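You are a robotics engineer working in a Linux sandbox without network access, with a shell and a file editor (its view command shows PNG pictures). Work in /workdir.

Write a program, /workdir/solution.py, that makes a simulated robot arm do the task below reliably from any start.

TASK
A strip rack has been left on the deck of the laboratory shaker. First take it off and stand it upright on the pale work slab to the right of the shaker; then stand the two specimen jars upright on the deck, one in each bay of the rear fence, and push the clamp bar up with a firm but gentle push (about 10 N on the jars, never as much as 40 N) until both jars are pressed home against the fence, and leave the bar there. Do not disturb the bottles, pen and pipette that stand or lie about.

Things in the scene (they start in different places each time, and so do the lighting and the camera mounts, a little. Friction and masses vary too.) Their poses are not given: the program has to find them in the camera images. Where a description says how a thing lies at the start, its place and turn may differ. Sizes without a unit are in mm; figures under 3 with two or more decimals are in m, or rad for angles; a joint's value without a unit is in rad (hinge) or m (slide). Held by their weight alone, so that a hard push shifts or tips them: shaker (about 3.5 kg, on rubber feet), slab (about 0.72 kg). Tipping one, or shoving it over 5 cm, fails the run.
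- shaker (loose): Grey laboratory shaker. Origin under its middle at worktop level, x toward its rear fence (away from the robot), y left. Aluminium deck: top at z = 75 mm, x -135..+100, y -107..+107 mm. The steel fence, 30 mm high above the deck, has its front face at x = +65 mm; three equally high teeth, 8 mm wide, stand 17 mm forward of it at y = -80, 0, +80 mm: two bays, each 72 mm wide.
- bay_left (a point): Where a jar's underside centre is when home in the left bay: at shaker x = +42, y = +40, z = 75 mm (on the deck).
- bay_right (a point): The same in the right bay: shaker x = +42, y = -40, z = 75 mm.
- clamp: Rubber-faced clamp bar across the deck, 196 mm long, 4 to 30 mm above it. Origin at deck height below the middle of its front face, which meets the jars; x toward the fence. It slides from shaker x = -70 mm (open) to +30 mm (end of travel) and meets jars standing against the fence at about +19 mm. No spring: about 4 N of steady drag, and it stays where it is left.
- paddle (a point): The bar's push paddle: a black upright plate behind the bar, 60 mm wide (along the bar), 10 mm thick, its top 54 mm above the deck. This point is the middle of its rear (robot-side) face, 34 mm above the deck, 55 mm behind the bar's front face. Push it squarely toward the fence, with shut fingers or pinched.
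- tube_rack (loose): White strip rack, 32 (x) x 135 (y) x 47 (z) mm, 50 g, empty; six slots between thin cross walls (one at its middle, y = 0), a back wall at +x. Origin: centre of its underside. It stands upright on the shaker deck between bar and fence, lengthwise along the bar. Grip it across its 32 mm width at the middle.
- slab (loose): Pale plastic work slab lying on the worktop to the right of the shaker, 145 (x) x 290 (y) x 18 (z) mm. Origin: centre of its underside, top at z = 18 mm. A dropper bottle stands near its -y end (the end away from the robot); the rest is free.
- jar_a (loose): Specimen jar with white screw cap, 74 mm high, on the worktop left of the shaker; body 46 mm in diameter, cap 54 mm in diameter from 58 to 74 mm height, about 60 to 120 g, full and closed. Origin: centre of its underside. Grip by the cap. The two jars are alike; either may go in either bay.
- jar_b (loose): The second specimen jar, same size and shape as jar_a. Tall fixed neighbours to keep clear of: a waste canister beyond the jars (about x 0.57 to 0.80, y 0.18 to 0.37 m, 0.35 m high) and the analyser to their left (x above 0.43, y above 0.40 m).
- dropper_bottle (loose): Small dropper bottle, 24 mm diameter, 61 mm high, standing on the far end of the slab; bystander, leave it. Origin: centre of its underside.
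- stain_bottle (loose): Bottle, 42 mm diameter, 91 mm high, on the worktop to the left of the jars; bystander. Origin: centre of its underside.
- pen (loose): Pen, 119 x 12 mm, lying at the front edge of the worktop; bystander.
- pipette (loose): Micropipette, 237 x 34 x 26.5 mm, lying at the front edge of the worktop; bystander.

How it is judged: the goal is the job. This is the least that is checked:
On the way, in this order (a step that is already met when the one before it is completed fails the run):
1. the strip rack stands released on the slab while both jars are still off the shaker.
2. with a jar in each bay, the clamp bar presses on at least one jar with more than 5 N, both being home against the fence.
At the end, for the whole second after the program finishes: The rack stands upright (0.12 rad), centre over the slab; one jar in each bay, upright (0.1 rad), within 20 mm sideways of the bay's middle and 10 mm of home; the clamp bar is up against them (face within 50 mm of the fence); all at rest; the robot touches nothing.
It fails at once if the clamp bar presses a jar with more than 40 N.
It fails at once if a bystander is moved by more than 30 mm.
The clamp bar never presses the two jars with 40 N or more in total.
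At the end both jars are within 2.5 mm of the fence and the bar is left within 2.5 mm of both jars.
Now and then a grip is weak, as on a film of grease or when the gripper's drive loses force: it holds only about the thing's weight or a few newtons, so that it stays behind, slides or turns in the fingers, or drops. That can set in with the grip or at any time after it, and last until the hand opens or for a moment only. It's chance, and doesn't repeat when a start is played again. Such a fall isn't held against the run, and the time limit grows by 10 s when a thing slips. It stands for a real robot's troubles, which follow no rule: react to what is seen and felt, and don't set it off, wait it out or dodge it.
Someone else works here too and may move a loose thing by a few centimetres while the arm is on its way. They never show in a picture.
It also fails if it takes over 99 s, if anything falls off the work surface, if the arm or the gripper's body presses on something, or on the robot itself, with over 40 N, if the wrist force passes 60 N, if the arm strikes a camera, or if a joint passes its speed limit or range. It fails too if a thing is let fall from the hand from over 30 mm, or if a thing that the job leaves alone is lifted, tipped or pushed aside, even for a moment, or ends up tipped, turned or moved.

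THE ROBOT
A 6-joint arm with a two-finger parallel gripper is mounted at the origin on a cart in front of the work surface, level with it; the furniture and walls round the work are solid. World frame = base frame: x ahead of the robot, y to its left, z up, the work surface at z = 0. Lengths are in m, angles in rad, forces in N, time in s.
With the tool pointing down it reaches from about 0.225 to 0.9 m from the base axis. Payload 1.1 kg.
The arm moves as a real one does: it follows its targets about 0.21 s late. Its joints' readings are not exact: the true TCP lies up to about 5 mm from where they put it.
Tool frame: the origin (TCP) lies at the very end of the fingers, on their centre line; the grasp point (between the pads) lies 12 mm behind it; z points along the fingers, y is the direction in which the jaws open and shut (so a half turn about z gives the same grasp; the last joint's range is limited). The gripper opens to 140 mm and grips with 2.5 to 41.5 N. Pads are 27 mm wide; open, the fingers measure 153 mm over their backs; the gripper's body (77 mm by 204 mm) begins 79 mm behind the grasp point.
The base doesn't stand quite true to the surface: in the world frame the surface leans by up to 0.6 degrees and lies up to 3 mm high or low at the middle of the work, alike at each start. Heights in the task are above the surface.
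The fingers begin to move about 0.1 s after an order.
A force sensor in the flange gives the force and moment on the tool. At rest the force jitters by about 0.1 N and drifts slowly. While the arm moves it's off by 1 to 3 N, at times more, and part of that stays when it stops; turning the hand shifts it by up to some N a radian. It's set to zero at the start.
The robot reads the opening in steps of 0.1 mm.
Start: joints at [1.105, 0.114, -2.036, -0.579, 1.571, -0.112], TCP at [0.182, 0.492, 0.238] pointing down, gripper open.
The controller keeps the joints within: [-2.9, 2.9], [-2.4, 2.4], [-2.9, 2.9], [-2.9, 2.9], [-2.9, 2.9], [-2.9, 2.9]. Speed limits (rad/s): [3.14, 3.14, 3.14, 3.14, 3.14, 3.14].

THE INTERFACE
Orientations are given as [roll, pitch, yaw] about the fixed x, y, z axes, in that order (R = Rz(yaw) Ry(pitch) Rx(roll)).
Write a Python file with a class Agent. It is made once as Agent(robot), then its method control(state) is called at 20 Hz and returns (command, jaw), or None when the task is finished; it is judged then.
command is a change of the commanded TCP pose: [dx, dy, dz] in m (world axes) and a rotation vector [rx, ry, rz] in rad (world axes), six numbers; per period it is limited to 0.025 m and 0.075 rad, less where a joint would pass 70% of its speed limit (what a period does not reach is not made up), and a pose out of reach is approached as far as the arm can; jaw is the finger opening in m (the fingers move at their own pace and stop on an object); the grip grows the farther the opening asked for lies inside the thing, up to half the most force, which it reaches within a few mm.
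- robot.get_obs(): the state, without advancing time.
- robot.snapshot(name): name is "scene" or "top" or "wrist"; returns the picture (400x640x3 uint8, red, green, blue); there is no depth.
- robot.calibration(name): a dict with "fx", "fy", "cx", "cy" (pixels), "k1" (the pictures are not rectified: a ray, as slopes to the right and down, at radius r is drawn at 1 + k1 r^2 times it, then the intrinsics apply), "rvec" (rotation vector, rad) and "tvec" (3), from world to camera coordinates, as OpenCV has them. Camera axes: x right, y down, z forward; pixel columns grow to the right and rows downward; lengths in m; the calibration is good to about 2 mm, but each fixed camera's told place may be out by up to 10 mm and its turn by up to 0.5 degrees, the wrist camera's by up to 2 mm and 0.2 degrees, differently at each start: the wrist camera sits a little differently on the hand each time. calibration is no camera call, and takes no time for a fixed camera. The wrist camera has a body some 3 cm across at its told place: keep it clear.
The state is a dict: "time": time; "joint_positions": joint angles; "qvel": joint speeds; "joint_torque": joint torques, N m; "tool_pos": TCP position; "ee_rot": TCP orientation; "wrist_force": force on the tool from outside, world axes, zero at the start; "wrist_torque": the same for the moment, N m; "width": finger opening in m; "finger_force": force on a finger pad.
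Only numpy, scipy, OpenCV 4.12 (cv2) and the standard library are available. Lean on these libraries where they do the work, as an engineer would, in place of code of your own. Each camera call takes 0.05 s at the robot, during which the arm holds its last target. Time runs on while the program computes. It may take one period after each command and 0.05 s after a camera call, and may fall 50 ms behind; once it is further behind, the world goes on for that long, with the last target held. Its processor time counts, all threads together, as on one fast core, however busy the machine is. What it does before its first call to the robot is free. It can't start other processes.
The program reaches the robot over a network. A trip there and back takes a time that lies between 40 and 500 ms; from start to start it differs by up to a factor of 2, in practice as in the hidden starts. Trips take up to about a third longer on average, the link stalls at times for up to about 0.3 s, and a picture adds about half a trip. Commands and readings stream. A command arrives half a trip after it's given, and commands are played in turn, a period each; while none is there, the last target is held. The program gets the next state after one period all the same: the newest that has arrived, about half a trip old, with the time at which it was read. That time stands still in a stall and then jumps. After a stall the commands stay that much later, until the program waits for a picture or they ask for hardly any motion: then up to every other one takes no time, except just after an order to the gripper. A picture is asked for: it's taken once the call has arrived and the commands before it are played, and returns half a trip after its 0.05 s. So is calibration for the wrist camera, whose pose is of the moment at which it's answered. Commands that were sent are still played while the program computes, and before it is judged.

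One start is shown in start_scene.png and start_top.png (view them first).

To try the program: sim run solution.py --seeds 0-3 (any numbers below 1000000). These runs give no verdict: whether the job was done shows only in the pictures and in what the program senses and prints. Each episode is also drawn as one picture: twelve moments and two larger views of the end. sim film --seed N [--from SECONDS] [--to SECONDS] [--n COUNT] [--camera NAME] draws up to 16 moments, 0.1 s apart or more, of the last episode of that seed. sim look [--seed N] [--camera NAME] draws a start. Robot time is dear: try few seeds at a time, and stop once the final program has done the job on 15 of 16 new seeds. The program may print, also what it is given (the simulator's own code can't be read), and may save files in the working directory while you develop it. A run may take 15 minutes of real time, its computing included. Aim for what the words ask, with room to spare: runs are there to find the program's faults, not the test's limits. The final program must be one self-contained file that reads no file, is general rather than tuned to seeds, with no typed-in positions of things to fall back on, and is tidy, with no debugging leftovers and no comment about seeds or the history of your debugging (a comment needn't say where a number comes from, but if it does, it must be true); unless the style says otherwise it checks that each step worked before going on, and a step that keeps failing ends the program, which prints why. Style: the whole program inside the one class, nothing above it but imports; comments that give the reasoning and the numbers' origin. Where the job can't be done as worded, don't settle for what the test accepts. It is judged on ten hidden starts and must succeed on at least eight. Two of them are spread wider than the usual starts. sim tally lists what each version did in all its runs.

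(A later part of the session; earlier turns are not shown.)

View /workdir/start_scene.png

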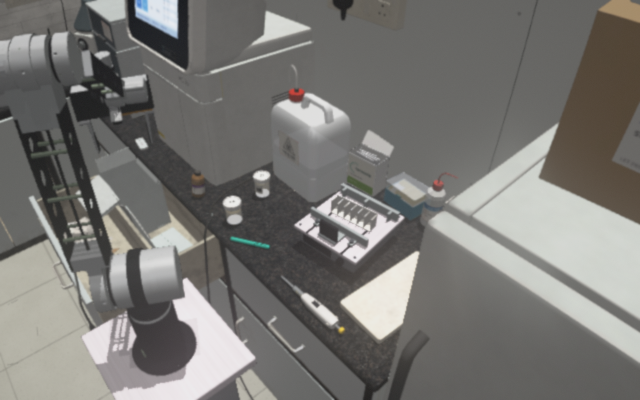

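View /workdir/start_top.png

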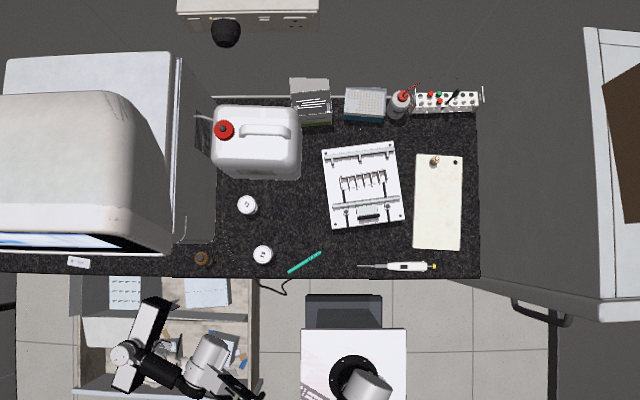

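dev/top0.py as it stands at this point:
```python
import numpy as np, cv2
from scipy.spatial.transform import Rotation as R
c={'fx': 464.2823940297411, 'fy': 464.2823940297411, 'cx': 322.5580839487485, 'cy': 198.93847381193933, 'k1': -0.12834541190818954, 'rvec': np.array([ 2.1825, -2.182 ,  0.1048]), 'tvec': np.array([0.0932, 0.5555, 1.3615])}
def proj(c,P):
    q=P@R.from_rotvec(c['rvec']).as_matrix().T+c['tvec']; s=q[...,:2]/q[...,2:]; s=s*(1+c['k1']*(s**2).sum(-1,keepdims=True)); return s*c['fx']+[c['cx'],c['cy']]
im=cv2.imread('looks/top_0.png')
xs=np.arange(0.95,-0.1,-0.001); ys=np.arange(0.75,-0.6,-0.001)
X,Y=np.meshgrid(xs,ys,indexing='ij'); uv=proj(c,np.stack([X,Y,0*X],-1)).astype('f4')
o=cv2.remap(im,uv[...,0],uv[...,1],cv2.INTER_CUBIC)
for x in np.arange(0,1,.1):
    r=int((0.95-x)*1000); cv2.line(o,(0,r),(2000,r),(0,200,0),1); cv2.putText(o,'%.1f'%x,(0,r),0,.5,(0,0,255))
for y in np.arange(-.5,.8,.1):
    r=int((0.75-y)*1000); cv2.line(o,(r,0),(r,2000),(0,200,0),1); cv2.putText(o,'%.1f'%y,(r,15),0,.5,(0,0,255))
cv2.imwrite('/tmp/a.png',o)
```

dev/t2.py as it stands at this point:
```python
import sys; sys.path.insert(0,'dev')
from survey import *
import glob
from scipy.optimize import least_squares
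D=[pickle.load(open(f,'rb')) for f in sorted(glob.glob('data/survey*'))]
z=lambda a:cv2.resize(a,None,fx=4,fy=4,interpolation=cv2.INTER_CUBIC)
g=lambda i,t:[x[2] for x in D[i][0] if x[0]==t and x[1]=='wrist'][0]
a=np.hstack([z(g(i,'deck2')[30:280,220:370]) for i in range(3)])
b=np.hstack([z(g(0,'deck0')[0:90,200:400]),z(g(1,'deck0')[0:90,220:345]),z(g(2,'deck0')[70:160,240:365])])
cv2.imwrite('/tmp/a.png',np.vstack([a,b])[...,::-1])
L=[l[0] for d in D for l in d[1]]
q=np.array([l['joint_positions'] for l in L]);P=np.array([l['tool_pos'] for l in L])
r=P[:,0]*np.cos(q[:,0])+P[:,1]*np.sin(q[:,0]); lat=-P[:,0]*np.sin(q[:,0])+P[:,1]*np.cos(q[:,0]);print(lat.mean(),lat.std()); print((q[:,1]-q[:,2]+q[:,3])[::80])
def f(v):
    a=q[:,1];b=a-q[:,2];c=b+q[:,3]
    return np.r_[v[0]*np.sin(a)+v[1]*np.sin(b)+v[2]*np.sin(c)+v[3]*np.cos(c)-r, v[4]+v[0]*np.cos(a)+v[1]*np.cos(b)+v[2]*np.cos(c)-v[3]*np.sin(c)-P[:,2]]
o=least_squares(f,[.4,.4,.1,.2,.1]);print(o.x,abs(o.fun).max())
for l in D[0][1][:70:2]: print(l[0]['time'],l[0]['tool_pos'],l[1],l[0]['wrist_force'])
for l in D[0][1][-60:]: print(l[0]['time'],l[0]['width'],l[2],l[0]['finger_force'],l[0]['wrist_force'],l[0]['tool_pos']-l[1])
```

```bash
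cd /workdir; cat > solution.py <<'E'
import itertools
from collections import deque
from types import SimpleNamespace

import cv2
import numpy as np
from scipy.ndimage import uniform_filter1d
from scipy.optimize import minimize
from scipy.spatial.transform import Rotation


class Agent:
    """Clears the rack off the shaker, loads the two jars and clamps them.

    The top camera says roughly where things are; the wrist camera measures them again from
    close by just before each contact, which cancels the arm's own error and notices a thing
    that was moved. Contacts are made by feel. The job is one generator that yields a command
    per period.

    A hand pose is [x, y, z, yaw, lean] of the TCP. The lean turns the hand about the jaw
    axis, so the pads stay vertical and can hold an upright thing. A thing's pose is a 4x4
    frame with the origin that the task gives it. Units are m, rad, N and s unless noted.
    """

    class Setback(Exception):
        """A step did not work, and may be tried again after a fresh look."""

    class Failure(Exception):
        """The job cannot be finished."""

    PERIOD = 0.05
    SPEED = 0.30        # 60 % of the interface's limit, so no joint is held back
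    TURN_RATE = 1.25    # the interface allows 1.5
    MARGIN = 0.02       # clearance in travel: 5 mm of arm error, plus corners cut by its lag
    LIFT = 0.025        # loads travel low, where a fall does least harm
    TRIES = 4

    # Sizes from the task.
    DECK_Z, SLAB_Z = 0.075, 0.018
    RACK_WIDTH, RACK_HEIGHT = 0.032, 0.047
    CAP_WIDTH, JAR_HEIGHT, CAP_MIDDLE = 0.054, 0.074, 0.066
    HOME_X, BAY_Y = 0.042, 0.040
    BAR_OPEN, BAR_HOME, PADDLE_BACK = -0.070, 0.019, 0.055

    # Fixed surroundings as (x0, x1, y0, y1, top) in mm. The canister and the analyser lie
    # between the task's rough figures and their feet as measured in rectified pictures; the
    # fridge and the supplies along the wall were measured in the same pictures.
    KEEP_OUT = {
        "worktop": (290, 900, -400, 1000, 0),
        "canister": (590, 820, 160, 390, 360),
        "analyser": (405, 900, 415, 1000, 800),
        "stain bottle's corner": (290, 410, 400, 1000, 95),
        "fridge": (250, 900, -1000, -388, 900),
        "supplies": (775, 900, -400, 200, 230),
    }

    def __init__(self, robot):
        cv2.setNumThreads(1)    # the time of all threads is charged together
        self.models = self._edge_models()
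        self.robot = robot
        self.cameras = {name: self._camera(name) for name in ("top", "wrist")}
        self.state = robot.get_obs()
        self.mount = np.linalg.inv(self._tool()) @ self.cameras["wrist"].frame
        self.pose = np.r_[self.state["tool_pos"], self.state["ee_rot"][2], 0.0]
        self.sent = self._tool()            # the sum of all commands so far
        self.jaw = 0.14
        self.trail = deque(maxlen=14)       # the last 0.7 s of (hand pose, wrist force)
        self.shaker = self.slab = self.rack = None
        self.bar = self.BAR_OPEN
        self.jars = []
        self.top_error = np.zeros(3)
        self.held = None
        self.job = self._job()

    def control(self, state):
        self.state = state
        try:
            return next(self.job), self.jaw
        except StopIteration:
            self._say("job done")
        except self.Failure as why:
            self._say(f"giving up: {why}")
        return None

    def _say(self, text):
        print(f"[{self.state['time']:5.1f} s] {text}")

    # ------------------------------------------------------------------ the job

    def _job(self):
        yield from self._attempt("finding the shaker and the slab", self._survey)
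        yield from self._attempt("moving the rack", self._move_rack)
        # The jars come from the left: with the right bay first, none passes over the other.
        yield from self._attempt("loading the right bay", self._load_bay, -self.BAY_Y)
        yield from self._attempt("loading the left bay", self._load_bay, self.BAY_Y)
        yield from self._attempt("clamping the jars", self._clamp)

    def _attempt(self, what, step, *args):
        for _ in range(self.TRIES):
            try:
                return (yield from step(*args))
            except self.Setback as why:
                self._say(f"{what}: {why}")
                yield from self._get_clear()
        raise self.Failure(f"{what} failed {self.TRIES} times")

    def _get_clear(self):
        self.held = None
        self.jaw = min(self.jaw + 0.03, 0.09)
        yield from self._wait(0.5)
        yield from self._move([self._backed(self.pose, 0.07)], guard=np.inf)

    def _survey(self):
        view = yield from self._look("top")
        span = dict(x=(0.2, 0.008), yaw=(0.6, 0.06))
        shaker, fit = self._locate(view, "deck", self._frame(0.58, 0.0), 0.006, y=(0.22, 0.008), **span)
        self._require(fit > 0.5, "the shaker is not to be seen")
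        slab, fit = self._locate(view, "slab", self._frame(0.56, -0.24), 0.006, y=(0.12, 0.008), **span)
        self._require(fit > 0.5, "the slab is not to be seen")
        self.shaker, self.slab = shaker, slab
        self.jars = self._find_jars(view)

        # From behind the rack the camera sees the deck's outline and the rack's dark walls.
        spot = self._point(shaker, -0.06, 0, 0.24)
        poses = [np.r_[spot, self._yaw(shaker) + turn, 0] for turn in (np.pi / 2, -np.pi / 2)]
        yield from self._travel(self._best([self._shifted(p, -0.03, 0.019) for p in poses]))
        view = yield from self._look()
        self._update_shaker(view, height=True)
        self._update_bar(view)
        self.top_error = (self.shaker - shaker)[:3, 3]
        self.slab[:3, 3] += self.top_error
        self.rack, fit = self._locate(view, "rack", self.shaker @ self._frame(-0.005, 0, self.DECK_Z), 0.0015,
                                      x=(0.046, 0.002), y=(0.056, 0.002), yaw=(0.4, 0.04))
        self._require(fit > 0.5, "the rack is not to be seen on the deck")

    def _update_shaker(self, view, height=False):
        span = dict(x=(0.048, 0.003), y=(0.048, 0.003), yaw=(0.15, 0.025))
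        if height:
            span["z"] = (0.004, 0.004)
        shaker, fit = self._locate(view, "deck", self.shaker, 0.003, **span)
        self._require(fit > 0.5, "the shaker is not where it was")
        self.shaker = shaker

    def _update_bar(self, view):
        bar, fit = self._locate(view, "paddle", self.shaker @ self._frame(-0.02, 0, self.DECK_Z), 0.002,
                                x=(0.054, 0.001))
        self._require(fit > 0.4, "the paddle is not to be seen")
        self.bar = self._within(self.shaker, bar)[0]

    def _find_jars(self, view):
        jars = []
        for _ in range(2):
            jar, fit = self._locate(view, "cap", self._frame(0.48, 0.24), 0.005, x=(0.16, 0.004), y=(0.17, 0.004))
            if fit < 0.75:
                break
            self._blank(view, self._apply(jar, self._ring(0.035, self.JAR_HEIGHT)))
            jars.append(self._frame(*self.top_error) @ jar)
        return jars

    def _move_rack(self):
        self.jaw = self.RACK_WIDTH + 0.024
        for _ in range(self.TRIES):
            grasp = self._rack_grasp()
            hover = np.r_[grasp[:2], self.rack[2, 3] + self.RACK_HEIGHT + 0.035, grasp[3:]]
            yield from self._travel(hover)
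            view = yield from self._look()
            before = self.rack
            self.rack = self._see_rack(view, before)
            if np.linalg.norm(self._within(before, self.rack)) < 0.01:
                break
        yield from self._pick(self._rack_grasp(), "rack", self.rack, self.RACK_WIDTH)
        self.rack = None

        yield from self._travel(self._raised(self._rack_place(), self.LIFT))
        view = yield from self._look()
        self._update_held(view)
        slab, fit = self._locate(view, "slab", self.slab, 0.003, x=(0.048, 0.003), y=(0.048, 0.003), yaw=(0.15, 0.025))
        if fit > 0.5:
            self.slab = slab
        self.rack = yield from self._put(self._rack_place())
        view = yield from self._look()
        self.rack = self._see_rack(view, self.rack)
        x, y, _ = self._within(self.slab, self.rack)
        self._require(abs(x) < 0.125 and abs(y) < 0.055, "the rack is not on the slab")
        self._say("the rack stands on the slab")

    def _see_rack(self, view, guess):
        rack, fit = self._locate(view, "rack", guess, 0.0015, x=(0.006, 0.002), y=(0.006, 0.002), yaw=(0.06, 0.03))
        if fit < 0.65:
            rack, fit = self._locate(view, "rack", guess, 0.0015, x=(0.05, 0.002), y=(0.05, 0.002), yaw=(0.48, 0.04))
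        self._require(fit > 0.5, "the rack is not to be seen upright")
        return rack

    def _rack_grasp(self):
        poses = [np.r_[self._point(self.rack, 0, 0, z), self._yaw(self.rack) + turn, 0]
                 for z in (0.020, 0.034) for turn in (np.pi / 2, -np.pi / 2)]
        return self._best(poses, cost=np.array([0, 0, 1, 1]), without=self.rack)

    def _rack_place(self):
        grip = np.linalg.inv(self.held.grip)
        poses, cost = [], []
        for x, y, turn in itertools.product((-0.06, -0.02, 0.02), (-0.005, 0, 0.015, 0.03), np.radians(np.arange(-180, 180, 15))):
            rim = 0.0725 - abs(y) - 0.0675 * abs(np.cos(turn)) - 0.016 * abs(np.sin(turn))
            if rim > -0.001:
                tool = self.slab @ self._frame(x, y, self.SLAB_Z, yaw=turn) @ grip
                poses.append(self._hand_pose(tool))
                cost.append(80 * max(0.015 - rim, 0))
        return self._best(poses, cost=np.array(cost))

    def _load_bay(self, bay_y):
        loaded = [jar for jar in self.jars if jar[2, 3] > self.DECK_Z / 2]
        view = yield from self._look("top")
        waiting = self._find_jars(view)
        self._require(waiting, "no jar is to be seen")
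        self.jars = loaded + waiting
        self.jaw = self.CAP_WIDTH + 0.024
        jar = min(waiting, key=lambda j: abs(self._jar_grasp(j)[4]) + j[1, 3])
        for _ in range(self.TRIES):
            yield from self._travel(self._backed(self._jar_grasp(jar), 0.065))
            view = yield from self._look()
            seen = self._see_jar(view, jar)
            shift = np.linalg.norm(self._within(jar, seen))
            jar[:] = seen
            if shift < 0.012:
                break
        yield from self._pick(self._jar_grasp(jar), "cap", jar, self.CAP_WIDTH)
        self.jars = [other for other in self.jars if other is not jar]

        yield from self._travel(self._raised(self._jar_place(0.0, bay_y), self.LIFT))
        view = yield from self._look()
        self._update_held(view)
        self._update_shaker(view)
        jar = yield from self._put(self._jar_place(self.HOME_X - 0.007, bay_y))
        view = yield from self._look()
        jar = self._see_jar(view, jar)
        self.jars.append(jar)
        x, y, _ = self._within(self.shaker, jar)
        self._require(abs(y - bay_y) < 0.009 and x > 0.01, "the jar is not in its bay")
        self._say(f"a jar stands in its bay, {1000 * (self.HOME_X - x):.0f} mm from home and {1000 * abs(y - bay_y):.0f} mm off the middle")

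    def _see_jar(self, view, guess):
        jar, fit = self._locate(view, "cap", guess, 0.002, x=(0.048, 0.002), y=(0.048, 0.002), z=(0.0, 0.003))
        self._require(fit > 0.4, "the jar is not to be seen upright")
        return jar

    def _jar_grasp(self, jar):
        cap = self._point(jar, 0, 0, self.CAP_MIDDLE)
        poses = np.array([np.r_[cap, yaw, lean] for yaw in np.radians(np.arange(-120, 181, 6))
                          for lean in -np.radians([0, 15, 25, 35, 42, 48])])
        depth = np.where(poses[:, 4] < -0.5, 0.014, 0.020)
        poses[:, :3] += depth[:, None] * self._hand_frames(poses)[:, :3, 2]
        return self._best(poses, cost=-3 * poses[:, 4] + 0.3 * abs(poses[:, 3]), without=jar)

    def _jar_place(self, x, bay_y):
        poses = np.array([[0, 0, 0, yaw, self.pose[4]] for yaw in self.pose[3] + np.radians(np.arange(-240, 241, 10))])
        poses[:, :3] = -(self._hand_frames(poses) @ self.held.grip)[:, :3, 3]
        pose = self._best(poses + np.r_[self._point(self.shaker, self.HOME_X - 0.007, bay_y, self.DECK_Z), 0, 0], loaded=False)
        pose[:3] += (x - self.HOME_X + 0.007) * self.shaker[:3, 0]
        return pose

    def _clamp(self):
        self.jaw = 0.0
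        ahead = self.shaker[:3, 0]

        def pushing(bar, turn):
            finger = 0.0065 if turn else 0.0135
            tip = self._point(self.shaker, bar - self.PADDLE_BACK - finger, 0, self.DECK_Z + 0.026)
            return np.r_[tip, self._yaw(self.shaker) + turn, 0]

        turns = (0, np.pi / 2, -np.pi / 2)
        turn = turns[np.argmin(self._costs(np.array([pushing(self.BAR_HOME, t) for t in turns])))]
        yield from self._travel(self._raised(pushing(self.bar - 0.012, turn), 0.06))
        view = yield from self._look()
        self._update_shaker(view)
        self._update_bar(view)
        ahead = self.shaker[:3, 0]
        start = pushing(self.bar - 0.012, turn)
        yield from self._move([self._raised(start, 0.05), start], speed=0.08)
        yield from self._settle()
        yield from self._move([pushing(self.BAR_HOME - 0.012, turn)], speed=0.05, guard=15)
        yield from self._settle()
        yield from self._move([pushing(self.BAR_HOME - 0.006, turn)], speed=0.006, guard=15)
        sliding = self._force(8)
        touched = yield from self._creep(ahead, 0.014, 0.003, sliding, 4.0)
        self._require(touched, "the bar met nothing")
        for _ in range(20):
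            yield from self._wait(0.5)
            push = (sliding - self._force(3)) @ ahead
            if push > 10.5:
                break
            yield self._command(self.pose + np.r_[ahead * 0.0003, 0, 0])
        self._say(f"pressed with {push:.1f} N")
        yield from self._wait(0.3)
        back = self.pose - np.r_[0.012 * ahead, 0, 0]
        yield from self._move([back], speed=0.05, guard=np.inf)
        yield from self._move([self._raised(back, 0.08), self._raised(back, 0.1) + np.r_[0.03 * ahead, 0, 0]], guard=np.inf)
        self.jaw = 0.14
        yield from self._wait(0.7)
        view = yield from self._look()
        self._update_shaker(view)
        self._update_bar(view)
        self._say(f"bar {self.bar}, {[self._within(self.shaker, self._see_jar(view, j)) for j in self.jars]}")

    def _require(self, condition, why):
        if not condition:
            raise self.Setback(why)

    # ------------------------------------------------------------------ picking and placing

    def _pick(self, grasp, model, thing, width):
        yield from self._move([self._backed(grasp, 0.05), grasp], speed=0.08, guard=8)
        yield from self._settle()
        self.jaw = width - 0.01
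        yield from self._await_jaws()
        self._require(abs(self.state["width"] - width) < 0.004, "the fingers did not close on it")
        self.held = SimpleNamespace(model=model, width=self.state["width"], grip=np.linalg.inv(self._tool()) @ thing)
        self.held.grip[1, 3] = 0
        yield from self._move([self._raised(self.pose, self.LIFT)], speed=0.1)
        self._update_held((yield from self._look()))

    def _update_held(self, view):
        thing, fit = self._locate(view, self.held.model, view.tool @ self.held.grip, 0.0015,
                                  x=(0.008, 0.002), y=(0.008, 0.002), z=(0.024, 0.003))
        self._require(fit > 0.4, "it is not in the hand as gripped")
        self.held.grip = np.linalg.inv(view.tool) @ thing

    def _put(self, place):
        yield from self._move([np.r_[place[:2], self.pose[2], place[3:]], self._raised(place, 0.005)], speed=0.08, guard=8)
        yield from self._settle()
        touched = yield from self._creep(np.array([0, 0, -1.0]), 0.016, 0.008, self._force(3), 2.5)
        self._require(touched, "it met no support")
        thing = self._tool() @ self.held.grip
        self.jaw = self.held.width + 0.016
        self.held = None
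        yield from self._await_jaws()
        yield from self._move([self._backed(self.pose, 0.065)], speed=0.15, guard=np.inf)
        return thing

    # ------------------------------------------------------------------ motion

    def _command(self, pose):
        """The command that takes the target to this hand pose."""
        frame = self._hand_frames(pose)[0]
        turn = Rotation.from_matrix(frame[:3, :3] @ self.sent[:3, :3].T).as_rotvec()
        command = np.r_[(frame - self.sent)[:3, 3], turn]
        self.pose, self.sent = np.array(pose), frame
        self.trail.append((self.pose, self.state["wrist_force"]))
        return command

    def _force(self, periods):
        return np.mean([force for _, force in self.trail][-periods:], axis=0)

    def _wait(self, seconds):
        """Holds still by the robot's clock, which stands still while the link stalls."""
        end = self.state["time"] + seconds
        while self.state["time"] < end:
            yield self._command(self.pose)

    def _settle(self):
        end = self.state["time"] + 1.5
        while self.state["time"] < end:
            yield self._command(self.pose)
            self._check_grip()
            off = np.linalg.norm(self.state["tool_pos"] - self.pose[:3])
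            if off < 0.002 and np.abs(self.state["qvel"]).max() < 0.015:
                break

    def _await_jaws(self):
        start, end = self.state["width"], self.state["time"] + 1.5
        while self.state["time"] < end:
            before = self.state["width"]
            yield from self._wait(0.09)
            if abs(before - start) > 0.002 and abs(self.state["width"] - before) < 0.0005:
                break

    def _check_grip(self):
        if self.held:
            self._require(self.state["width"] > self.held.width - 0.005, "it slipped from the fingers")

    def _move(self, waypoints, speed=SPEED, guard=15.0):
        for pose in self._trajectory([self.pose, *waypoints], speed):
            yield self._command(pose)
            self._check_grip()
            if np.linalg.norm(self._force(2) - self.trail[0][1]) > guard:
                for earlier, _ in list(self.trail)[::-1]:
                    yield self._command(earlier)
                raise self.Setback("the hand met something on its way")

    def _creep(self, direction, reach, speed, baseline, force):
        for _ in range(int(reach / speed / self.PERIOD)):
            yield self._command(self.pose + np.r_[direction * speed * self.PERIOD, 0, 0])
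            self._check_grip()
            if (baseline - self._force(2)) @ direction > force:
                yield self._command(self.trail[-6][0])
                return True
        return False

    def _durations(self, path, speed):
        legs = np.diff(path, axis=-2)
        return np.maximum(np.linalg.norm(legs[..., :3], axis=-1) / speed,
                          np.linalg.norm(legs[..., 3:], axis=-1) / self.TURN_RATE) + 1e-6

    def _trajectory(self, path, speed):
        """A pose per period along the path; a 0.35 s average rounds its ends and corners."""
        path = np.array(path)
        times = np.r_[0, np.cumsum(self._durations(path, speed))]
        ticks = np.arange(-2, times[-1] / self.PERIOD + 4) * self.PERIOD
        poses = np.column_stack([np.interp(ticks, times, column) for column in path.T])
        return uniform_filter1d(poses, 7, axis=0, mode="nearest")

    # ------------------------------------------------------------------ planning

    def _travel(self, goal):
        start, boxes = self.pose, self._obstacles()
        wanted = np.minimum(self._clearance(np.array([start, goal]), boxes).min(axis=0) - 0.003, self.MARGIN)
        top = max(start[2], goal[2])
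        paths = []
        for rise, first, last, share, pull, turned in itertools.product(
                (0, 0.03, 0.06, 0.1), (0, 1), (0, 1), (0.25, 0.5, 0.75), (0, 0.05, 0.1, 0.17, -0.05), (None, 0, 1)):
            via = start + share * (goal - start)
            via[0] -= pull
            via[2] = top + rise
            if turned is not None:
                via[3:] = (goal if turned else start)[3:]
            paths.append([start, self._raised(start, first * (via[2] - start[2])), via,
                          self._raised(goal, last * (via[2] - goal[2])), goal])
        paths = np.array(paths)
        best, best_room = None, -np.inf
        for path in paths[np.argsort(self._durations(paths, self.SPEED).sum(axis=1) + 2 * np.linalg.norm(np.diff(paths[..., :3], axis=1), axis=2).sum(axis=1))]:
            if (self._clearance(path[1:4], boxes) - wanted).min() <= best_room:
                continue
            room = (self._clearance(self._trajectory(path, self.SPEED)[2:-2:2], boxes) - wanted).min()
            if room > best_room:
                best, best_room = path, room
            if room >= 0:
                break
        self._require(best_room > -0.012, "there is no clear way")
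        yield from self._move(best[1:])

    def _best(self, poses, cost=0.0, **options):
        poses = np.array(poses)
        return poses[np.argmin(self._costs(poses, **options) + cost)]

    def _costs(self, poses, without=None, loaded=True):
        """Seconds to get to each pose, plus a price for every obstacle that it comes near."""
        room = self._clearance(poses, self._obstacles(without), loaded)
        crowding = (np.maximum(1 - room / 0.03, 0) ** 2).sum(axis=1)
        legs = np.stack([np.broadcast_to(self.pose, poses.shape), poses], axis=1)
        last_joint = np.arctan2(poses[:, 1], poses[:, 0]) - 0.1 - poses[:, 3]
        return self._durations(legs, self.SPEED)[:, 0] + 10 * crowding + 100 * (abs(last_joint) > 2.65)

    def _obstacles(self, without=None):
        world = np.eye(4)
        boxes = [(world, *box, 0) for box in self.KEEP_OUT.values()]
        bar = 1000 * self.bar
        boxes += [(self.shaker, -135, 100, -107, 107, 75, 0),
                  (self.shaker, 48, 75, -107, 107, 105, 0),
                  (self.shaker, bar - 35, bar, -98, 98, 105, 0),
                  (self.shaker, bar - 55, bar - 45, -30, 30, 129, 0),
                  (self.slab, -145, 145, -73, 73, 18, 0),
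                  (self.slab, 90, 145, -73, 73, 80, 0)]
        if self.rack is not None:
            boxes.append((self.rack, -16, 16, -68, 68, 47, 0))
        boxes += [(jar, 0, 0, 0, 0, 74, 27) for jar in self.jars]
        boxes = [box for box in boxes if box[0] is not without]
        return np.linalg.inv([box[0] for box in boxes]), np.array([box[1:] for box in boxes]) / 1000

    def _clearance(self, poses, boxes, loaded=True):
        """The gap between the robot (with its load) and each obstacle, for each pose."""
        finger = (self.held.width + 0.016 if self.held else self.jaw) / 2 + 0.003
        balls = [(x, y, z, 0) for z in (-0.091, -0.165) for x in (-0.0385, 0.0385) for y in np.arange(-5, 6) * 0.0204]
        balls += [(0, y, -0.091, 0) for y in (-0.102, 0.102)]
        balls += [(x, y, z, 0.004) for x in (-0.01, 0.01) for y in (-finger, finger) for z in (-0.004, -0.03, -0.06)]
        balls += [(*self.mount[:3, 3], 0.025), (0, 0, -0.233, 0.045)]
        if self.held and loaded:
            balls += [(*p, 0) for p in self._apply(self.held.grip, self.models[self.held.model].hull)]
        balls = np.array(balls)
        tools = self._hand_frames(poses)
        points = tools[:, :3, :3] @ balls[:, :3].T + tools[:, :3, 3:]

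        head = tools[:, :3, 3] - 0.233 * tools[:, :3, 2]
        base = np.arctan2(head[:, 1], head[:, 0]) - np.arcsin(0.0585 / np.maximum(np.hypot(head[:, 0], head[:, 1]), 0.1))
        left = np.column_stack([-np.sin(base), np.cos(base), 0 * base])
        link = np.cross(left, tools[:, :3, 2])
        link /= np.linalg.norm(link, axis=1, keepdims=True)
        wrist = [head + a * link + b * left for a, b in ((0.05, 0), (0.1, 0), (0.154, 0), (0.154, -0.045), (0.154, -0.09))]
        points = np.concatenate([points, np.stack(wrist, axis=2)], axis=2)
        radii = np.r_[balls[:, 3], [0.042] * len(wrist)]

        inverse, sizes = boxes
        local = inverse[:, :3, :3] @ points[:, None] + inverse[:, :3, 3:]
        x0, x1, y0, y1, top, rounding = sizes.T[:, :, None]
        dx = np.maximum(x0 - local[:, :, 0], local[:, :, 0] - x1)
        dy = np.maximum(y0 - local[:, :, 1], local[:, :, 1] - y1)
        return (self._corner(self._corner(dx, dy) - rounding, local[:, :, 2] - top) - radii).min(axis=2)

    @staticmethod
    def _corner(a, b):
        """Signed distance to a right-angled corner, from those to its two faces."""
        return np.where((a > 0) & (b > 0), np.sqrt(a * a + b * b), np.maximum(a, b))

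    # ------------------------------------------------------------------ vision

    def _camera(self, name):
        told = self.robot.calibration(name)
        raw = np.array([[told["fx"], 0, told["cx"]], [0, told["fy"], told["cy"]], [0, 0, 1]])
        matrix = raw + [[0, 0, 40], [0, 0, 25], [0, 0, 0]]      # room for the straightened corners
        maps = cv2.initUndistortRectifyMap(raw, np.array([told["k1"], 0, 0, 0]), None, matrix, (720, 450), cv2.CV_32FC1)
        world = self._frame(*told["tvec"])
        world[:3, :3] = Rotation.from_rotvec(told["rvec"]).as_matrix()
        return SimpleNamespace(matrix=matrix, maps=maps, frame=np.linalg.inv(world))

    def _look(self, name="wrist"):
        """A rectified grey picture, with NaN wherever the hand hides the scene."""
        if name == "wrist":
            yield from self._settle()
        camera = self.cameras[name]
        grey = self.robot.snapshot(name).min(axis=2).astype(np.float32)     # colours count as dark
        self.state = self.robot.get_obs()
        grey = cv2.remap(cv2.GaussianBlur(grey, (0, 0), 0.6), *camera.maps, cv2.INTER_LINEAR, borderValue=np.nan)
        tool = self._tool()
        frame = tool @ self.mount if name == "wrist" else camera.frame
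        view = SimpleNamespace(grey=grey, tool=tool, eye=frame[:3, 3], focal=camera.matrix[0, 0],
                               projection=camera.matrix @ np.linalg.inv(frame)[:3])
        if name == "wrist":
            self.sent = tool
            half = self.state["width"] / 2
            parts = [((-0.016, 0.016), (side * (half - 0.002), side * (half + 0.01)), (-0.09, 0.002)) for side in (-1, 1)]
            parts.append(((-0.04, 0.02), (-0.1, 0.1), (-0.13, -0.088)))
            for part in parts:
                self._blank(view, self._apply(tool, np.array(list(itertools.product(*part)))))
            view.grey[365:] = np.nan
        return view

    @staticmethod
    def _blank(view, points):
        pixels = cv2.perspectiveTransform(points[None], view.projection)
        cv2.fillConvexPoly(view.grey, cv2.convexHull(pixels.round().astype(np.int32)), np.nan)

    def _edge_models(self):
        up = (0, 0, 1)

        def edge(a, b, count, dark, facing=up, reach=1):
            return [(*p, *(reach * np.array(dark)), 0, *facing) for p in np.linspace(a, b, count) / 1000]

        def outline(x0, x1, y, z):
            rows = []
            for reach, count in ((1, 9), (3, 4)):
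                for side, x in ((-1, x0), (1, x1)):
                    rows += edge((x, 8 - y, z), (x, y - 8, z), count, (side, 0), reach=reach)
                    rows += edge((x0 + 8, side * y, z), (x1 - 8, side * y, z), count, (0, side), reach=reach)
            return rows

        rack, paddle = [], []
        for side in (-1, 1):
            for y in np.arange(-3, 4) * 21.5 + 1.5 * side:
                rack += edge((-13, y, 45), (8, y, 45), 3, (0, side), (0, side, 0))
                rack += edge((-13, y, 4), (2, y, 4), 2, (0, -side), (0, side, 0))
            for y in np.arange(-2.5, 3) * 21.5:
                x = 14.25 + 1.75 * side
                rack += edge((x, y - 6, 47), (x, y + 6, 47), 3, (side, 0), (side, 0, 0))
            x = -50 + 5 * side
            for z, facing in ((54, -side), (14, side)):
                paddle += edge((x, -24, z), (x, 24, z), 8, (-side, 0), (facing, 0, 0.05))
                paddle += edge((-53, 30 * side, z), (-47, 30 * side, z), 2, (0, -side), (0, facing, 0.05))
        cap = [(*p, p[0] / 0.027, p[1] / 0.027, 0, *up) for p in self._ring(0.027, self.JAR_HEIGHT, 48)]

        def model(rows, contrast, hull=None):
            points, dark, facing = np.hsplit(np.array(rows), 3)
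            return SimpleNamespace(points=points, dark=dark, facing=facing, contrast=contrast, hull=hull)

        rack_hull = np.array(list(itertools.product((-0.016, 0.016), np.linspace(-0.0675, 0.0675, 7), (0,))))
        jar_hull = np.r_[self._ring(0.023, 0), self._ring(0.027, 0.058)]
        return {"deck": model(outline(-135, 100, 107, 75), 0.5),
                "slab": model(outline(-145, 145, 72.5, 18), 0.5),
                "paddle": model(paddle, 1.0),
                "rack": model(rack, 0.15, rack_hull),
                "cap": model(cap, 0.3, jar_hull)}

    @staticmethod
    def _sample(view, model, frames, gap):
        """Brightness either side of each edge point, and how well it shows, for each frame."""
        points = np.r_[model.points - gap * model.dark, model.points + gap * model.dark]
        points = np.c_[points, np.ones(len(points))].T.astype(np.float32)
        u, v, w = (view.projection @ frames).astype(np.float32).transpose(1, 0, 2) @ points
        bright, dark = np.hsplit(cv2.remap(view.grey, u / w, v / w, cv2.INTER_LINEAR, borderValue=np.nan), 2)
        eye = np.einsum("nij,ni->nj", frames[:, :3, :3], view.eye - frames[:, :3, 3])
        slant = (eye @ model.facing.T - (model.points * model.facing).sum(axis=1)) / np.linalg.norm(eye, axis=1, keepdims=True)
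        weight = np.clip(slant.astype(np.float32) / 0.06, 0, 1) * np.isfinite(bright + dark)
        return np.fmax(bright, 1), np.fmax(dark, 1), weight

    def _locate(self, view, name, guess, gap, **spans):
        model = self.models[name]
        axes = [("x", "y", "z", "roll", "pitch", "yaw").index(axis) for axis in spans]
        steps = np.array([step for _, step in spans.values()])

        def frames(ticks):
            offsets = np.zeros((len(ticks), 6))
            offsets[:, axes] = ticks * steps
            return guess @ self._frames(offsets)

        def votes(ticks):
            bright, dark, weight = self._sample(view, model, frames(ticks), gap)
            agree = np.clip(np.log(bright / dark) / model.contrast, -1, 1)
            return (weight * agree).sum(axis=1), weight.sum(axis=1)

        def blur(ticks):
            bright, dark, weight = self._sample(view, model, frames(ticks[None]), pixel)
            return -(np.minimum(weight, trusted) * (bright - dark) / scale).sum() + 0.02 * ((ticks - best) ** 2).sum()

        counts = [round(reach / step) for reach, step in spans.values()]
        grid = np.stack(np.meshgrid(*[np.arange(-n, n + 1.0) for n in counts]), axis=-1).reshape(-1, len(axes))
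        agreed, shown = np.hstack([votes(part) for part in np.array_split(grid, len(grid) // 1000 + 1)])
        best = grid[np.argmax(agreed - 0.3 * shown)]

        frame = frames(best[None])
        pixel = np.linalg.norm(view.eye - self._point(frame[0], *model.points.mean(axis=0))) / view.focal
        bright, dark, trusted = self._sample(view, model, frame, gap)
        scale = abs(bright - dark) + 30
        simplex = best + np.r_[np.zeros((1, len(axes))), 0.5 * np.eye(len(axes))]
        fine = minimize(blur, best, method="Nelder-Mead", options=dict(initial_simplex=simplex, xatol=0.03, fatol=0.01, maxfev=150)).x
        agreed, shown = votes(fine[None])
        return frames(fine[None])[0], agreed[0] / max(shown[0], 0.2 * len(model.points))

    # ------------------------------------------------------------------ geometry

    @staticmethod
    def _frames(rows):
        """4x4 frames from rows of [x, y, z, roll, pitch, yaw]."""
        frames = np.tile(np.eye(4), (len(rows), 1, 1))
        frames[:, :3, :3] = Rotation.from_euler("xyz", rows[:, 3:]).as_matrix()
        frames[:, :3, 3] = rows[:, :3]
        return frames

    def _frame(self, x=0.0, y=0.0, z=0.0, roll=0.0, pitch=0.0, yaw=0.0):
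        return self._frames(np.array([[x, y, z, roll, pitch, yaw]]))[0]

    def _tool(self):
        return self._frame(*self.state["tool_pos"], *self.state["ee_rot"])

    def _hand_frames(self, poses):
        poses = np.atleast_2d(poses)
        return self._frames(np.c_[poses[:, :3], np.full(len(poses), np.pi), poses[:, 4], poses[:, 3]])

    @staticmethod
    def _hand_pose(tool):
        _, lean, yaw = Rotation.from_matrix(tool[:3, :3]).as_euler("xyz")
        return np.r_[tool[:3, 3], yaw, lean]

    def _shifted(self, pose, x=0.0, y=0.0, z=0.0):
        return np.r_[self._point(self._hand_frames(pose)[0], x, y, z), pose[3:]]

    def _backed(self, pose, distance):
        return self._shifted(pose, z=-distance)

    @staticmethod
    def _raised(pose, height):
        return pose + [0, 0, height, 0, 0]

    @staticmethod
    def _apply(frame, points):
        return points @ frame[:3, :3].T + frame[:3, 3]

    @staticmethod
    def _point(frame, x, y, z):
        return frame[:3] @ [x, y, z, 1]

    @staticmethod
    def _within(frame, thing):
        """A thing's origin in the coordinates of another frame."""
        return frame[:3, :3].T @ (thing - frame)[:3, 3]

    @staticmethod
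    def _yaw(frame):
        return np.arctan2(frame[1, 0], frame[0, 0])

    @staticmethod
    def _ring(radius, z, count=12):
        angles = np.arange(count) * 2 * np.pi / count
        return np.c_[radius * np.cos(angles), radius * np.sin(angles), np.full(count, z)]
E
cat > dev/tail.py <<'E'

import pickle, time as _t, os
np.set_printoptions(precision=4,suppress=True,linewidth=170)
_Base=Agent
class _Rob:
    def __init__(s,r): s.r=r; s.pics=[]; s.cal={}
    def get_obs(s): return s.r.get_obs()
    def calibration(s,n): s.cal[n]=s.r.calibration(n); s.st0=s.r.get_obs(); return s.cal[n]
    def snapshot(s,n):
        im=s.r.snapshot(n); s.pics.append((n,im,s.r.get_obs(),[])); return im
class Agent(_Base):
    def __init__(s,r):
        s.log=[]; s.txt=[]; super().__init__(_Rob(r))
    def _say(s,t):
        super()._say(t); s.txt.append(f"{s.state['time']:.1f} ** {t}")
    def _locate(s,view,name,guess,gap,**sp):
        t=_t.process_time(); f,q=super()._locate(view,name,guess,gap,**sp)
        s.robot.pics[-1][3].append((name,guess.copy(),gap,sp,f.copy(),q))
        s.txt.append(f"{s.state['time']:.1f} pic{len(s.robot.pics)-1} {name} fit {q:.2f} at {1000*f[:3,3].round(4)} rpy {Rotation.from_matrix(f[:3,:3]).as_euler('xyz').round(3)} d {1000*(f-guess)[:3,3].round(4)} cpu {_t.process_time()-t:.2f}")
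        return f,q
    def _move(s,w,*a,**k):
        s.txt.append(f"{s.state['time']:.1f}    move "+' '.join(str(np.round(x,3)) for x in w))
        return (yield from super()._move(w,*a,**k))
    def control(s,st):
        t=_t.process_time()
        try: o=super().control(st)
        except Exception:
            import traceback; print(traceback.format_exc()); o=None
        s.log.append((st,s.pose.copy(),s.jaw,_t.process_time()-t))
        if o is None or (st['time']>97 and len(s.log)%20==0):
            n='data/run_%d.pkl'%(abs(s.robot.cal['top']['tvec'][0])*1e6); print(n)
            pickle.dump(dict(pics=s.robot.pics,cal=s.robot.cal,st0=s.robot.st0,log=s.log,txt=s.txt),open(n,'wb'))
        return o
E
cat > dev/go.sh <<'E'
#!/bin/bash
# usage: go.sh seeds [extra tail]
cd /workdir; cat solution.py dev/tail.py $2 > dev/run.py; sim run dev/run.py --seeds $1 > /tmp/out.txt; cat /tmp/out.txt >> dev/all.txt
awk '/^seed .*:/{s=$2; sub(":","",s)} /data\/run_/{print $1, "data/s" s ".pkl"}' /tmp/out.txt | uniq | while read a b; do mv $a $b; done; grep -v data/run_ /tmp/out.txt
E
chmod +x dev/go.sh
cat > dev/off.py <<'E'
import sys,pickle,time; sys.path.insert(0,'/workdir')
import numpy as np, cv2
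from solution import Agent
np.set_printoptions(precision=4,suppress=True,linewidth=170)
class Rob:
    def __init__(s,cal,st): s.cal=cal; s.st=st
    def calibration(s,n): return s.cal[n]
    def get_obs(s): return s.st
    def snapshot(s,n): return s.im
def run(g):
    try:
        while 1: next(g)
    except StopIteration as e: return e.value
def mk(cal,st):
    a=Agent(Rob(cal,st)); a._settle=lambda:iter(()); return a
def view(a,n,im,st):
    a.robot.im=im;a.robot.st=st; return run(a._look(n))
def draw(a,v,items,label=''):
    o=cv2.cvtColor(np.nan_to_num(v.grey).astype('u1'),cv2.COLOR_GRAY2BGR); o[np.isnan(v.grey)]=(70,30,0)
    for k,(n,f,q) in enumerate(items):
        m=a.models[n]; w=a._sample(v,m,f[None],.001)[2][0]
        for p,ww in zip(cv2.perspectiveTransform(a._apply(f,m.points)[None],v.projection)[0],w):
            if ww>.3: cv2.circle(o,tuple((p*16).round().astype(int)),20,(0,0,255),-1,cv2.LINE_AA,4)
        label+=f' {n} {q:.2f}'
    cv2.putText(o,label,(5,20),0,.55,(0,255,255),1); return o[:380,20:700]
def sheet(ims,fn,n=3):
    ims=ims+[0*ims[0]]*(-len(ims)%n); cv2.imwrite(fn,np.vstack([np.hstack(ims[i:i+n]) for i in range(0,len(ims),n)]))
def load(s):
    D=pickle.load(open(f'/workdir/data/s{s}.pkl','rb')); return D,mk(D['cal'],D['st0'])
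if __name__=='__main__':
    D,a=load(sys.argv[1]); print('\n'.join(D['txt']))
    sel=[int(x) for x in sys.argv[2:]] or range(len(D['pics']))
    sheet([draw(a,view(a,*D['pics'][i][:3]),[(l[0],l[4],l[5]) for l in D['pics'][i][3]],f"{i} t={D['pics'][i][2]['time']:.1f}") for i in sel],'/tmp/a.png')
E
cat > dev/t4.py <<'E'
from off import *
import glob
ims=[]
for f in sorted(glob.glob('data/survey*')):
    P,_=pickle.load(open(f,'rb')); w=[p for p in P if p[1]=='wrist']
    a=mk({'top':P[0][3],'wrist':w[0][3]},w[0][4])
    def L(v,n,g,gap,**k):
        t=time.process_time(); f,q=a._locate(v,n,g,gap,**k); print(n,f[:3,3]*1000,round(a._yaw(f),3),round(q,2),'cpu',round(time.process_time()-t,2)); it.append((n,f,q)); return f
    v=view(a,'top',P[0][2],P[0][4]); it=[]
    span = dict(x=(0.2, 0.008), yaw=(0.6, 0.06))
    sh=L(v,'deck',a._frame(.58,0),.006,y=(.22,.008),**span); L(v,'slab',a._frame(.56,-.24),.006,y=(.12,.008),**span)
    js=a._find_jars(v); print([j[:3,3] for j in js]); ims.append(draw(a,v,it))
    v=view(a,'wrist',w[0][2],w[0][4]); it=[]
    for j in js: L(v,'cap',j,.002,x=(0.048, 0.002), y=(0.048, 0.002), z=(0.0, 0.003))
    ims.append(draw(a,v,it))
    for p in w[1:]:
        v=view(a,'wrist',p[2],p[4]); it=[]
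        s=L(v,'deck',sh,.003,x=(0.048, 0.003), y=(0.048, 0.003), yaw=(0.15, 0.025),z=(.004,.004))
        L(v,'rack',s@a._frame(-.005,0,.075),.0015,x=(0.046, 0.002), y=(0.056, 0.002), yaw=(0.4, 0.04))
        print(a._within(s,L(v,'paddle',s@a._frame(-.02,0,.075),.002,x=(.054,.001))))
        ims.append(draw(a,v,it))
sheet(ims,'/tmp/a.png')
E
OPENBLAS_NUM_THREADS=1 python3 dev/t4.py
```

View /tmp/a.png

```text
deck [598.5122 -39.3693   0.    ] -0.084 0.96 cpu 0.12
slab [ 587.2175 -245.1583    0.    ] -0.017 0.98 cpu 0.07
[array([0.4769, 0.2082, 0.    ]), array([0.5411, 0.3353, 0.    ])]
cap [477.4815 203.9739 -11.0844] 0.0 1.0 cpu 0.01
cap [542.1242 334.1655 -13.2136] 0.0 1.0 cpu 0.01
deck [599.6131 -42.9122  -2.2835] -0.088 0.74 cpu 0.09
rack [602.0759 -25.8958  72.7165] 0.012 0.95 cpu 0.15
paddle [530.7182 -36.8611  72.7165] -0.088 0.83 cpu 0.0
[-0.0692 -0.      0.075 ]
deck [597.1136 -43.2195  -3.2892] -0.085 0.85 cpu 0.1
rack [600.6462 -26.6685  71.7108] 0.01 0.94 cpu 0.15
paddle [529.0969 -37.3957  71.7108] -0.085 0.56 cpu 0.0
[-0.0683  0.      0.075 ]
deck [597.1972 -43.4945  -4.4308] -0.085 0.78 cpu 0.09
rack [601.1105 -25.834   70.5692] 0.006 0.76 cpu 0.15
paddle [529.1303 -37.7078  70.5692] -0.085 0.47 cpu 0.0
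[-0.0683  0.      0.075 ]
deck [597.2503 -43.6084  -3.8132] -0.085 0.82 cpu 0.09
rack [601.0039 -27.5566  71.1868] 0.01 0.88 cpu 0.15
paddle [529.1523 -37.8177  71.1868] -0.085 0.6 cpu 0.0
[-0.0683  0.      0.075 ]
deck [597.2709 -43.5323   0.    ] -0.187 1.0 cpu 0.12
slab [ 552.8275 -281.3542    0.    ] 0.022 1.0 cpu 0.07
[array([0.4026, 0.2273, 0.    ]), array([0.3602, 0.3149, 0.    ])]
cap [412.3576 225.7356  -4.0707] 0.0 1.0 cpu 0.01
cap [369.1109 313.3258  -9.0155] 0.0 0.98 cpu 0.01
deck [604.2538 -45.5813  -3.3803] -0.189 0.98 cpu 0.09
rack [602.5928 -57.4934  71.6197] -0.096 0.97 cpu 0.16
paddle [538.5535 -32.9977  71.6197] -0.189 0.93 cpu 0.0
[-0.0669  0.      0.075 ]
deck [605.904  -42.7188  -3.1858] -0.188 0.92 cpu 0.09
rack [603.8449 -55.0931  71.8142] -0.096 0.96 cpu 0.15
paddle [539.5872 -30.1358  71.8142] -0.188 0.61 cpu 0.0
[-0.0675  0.      0.075 ]
deck [605.6259 -43.0577  -3.7405] -0.186 0.84 cpu 0.09
rack [604.2373 -55.1567  71.2595] -0.099 0.97 cpu 0.16
paddle [539.8073 -30.6784  71.2595] -0.186 0.75 cpu 0.0
[-0.067 -0.     0.075]
deck [605.8674 -43.5145  -4.416 ] -0.186 0.87 cpu 0.1
rack [604.4751 -55.2683  70.584 ] -0.097 0.84 cpu 0.15
paddle [539.7574 -31.0997  70.584 ] -0.186 0.66 cpu 0.0
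[-0.0673 -0.      0.075 ]
deck [553.2806 -74.8862   0.    ] 0.082 0.98 cpu 0.12
slab [ 601.1616 -285.0287    0.    ] 0.007 0.97 cpu 0.07
[array([0.5426, 0.2608, 0.    ]), array([0.4455, 0.3378, 0.    ])]
cap [515.4601 224.6317  -4.5401] 0.0 1.0 cpu 0.01
cap [434.9615 327.7469  -9.0327] 0.0 0.9 cpu 0.02
deck [542.3525 -82.4332  -1.5975] 0.084 0.96 cpu 0.09
rack [543.6156 -87.0847  73.4025] 0.083 0.8 cpu 0.16
paddle [485.4297 -87.2349  73.4025] 0.084 0.89 cpu 0.0
[-0.0571  0.      0.075 ]
deck [540.7893 -80.899   -1.4961] 0.083 0.98 cpu 0.09
rack [537.1903 -86.2299  73.5039] 0.081 0.83 cpu 0.15
paddle [483.8607 -85.6327  73.5039] 0.083 0.76 cpu 0.0
[-0.0571 -0.      0.075 ]
deck [540.9359 -81.1189  -2.255 ] 0.085 0.89 cpu 0.1
rack [537.1778 -85.926   72.745 ] 0.086 0.78 cpu 0.16
paddle [483.4704 -85.9944  72.745 ] 0.085 0.56 cpu 0.0
[-0.0577  0.      0.075 ]
deck [540.8269 -81.2536  -1.8161] 0.085 0.86 cpu 0.1
rack [ 539.917  -129.8245   73.1839] 0.083 0.64 cpu 0.16
paddle [483.7036 -86.0948  73.1839] 0.085 0.64 cpu 0.0
[-0.0573 -0.      0.075 ]
```

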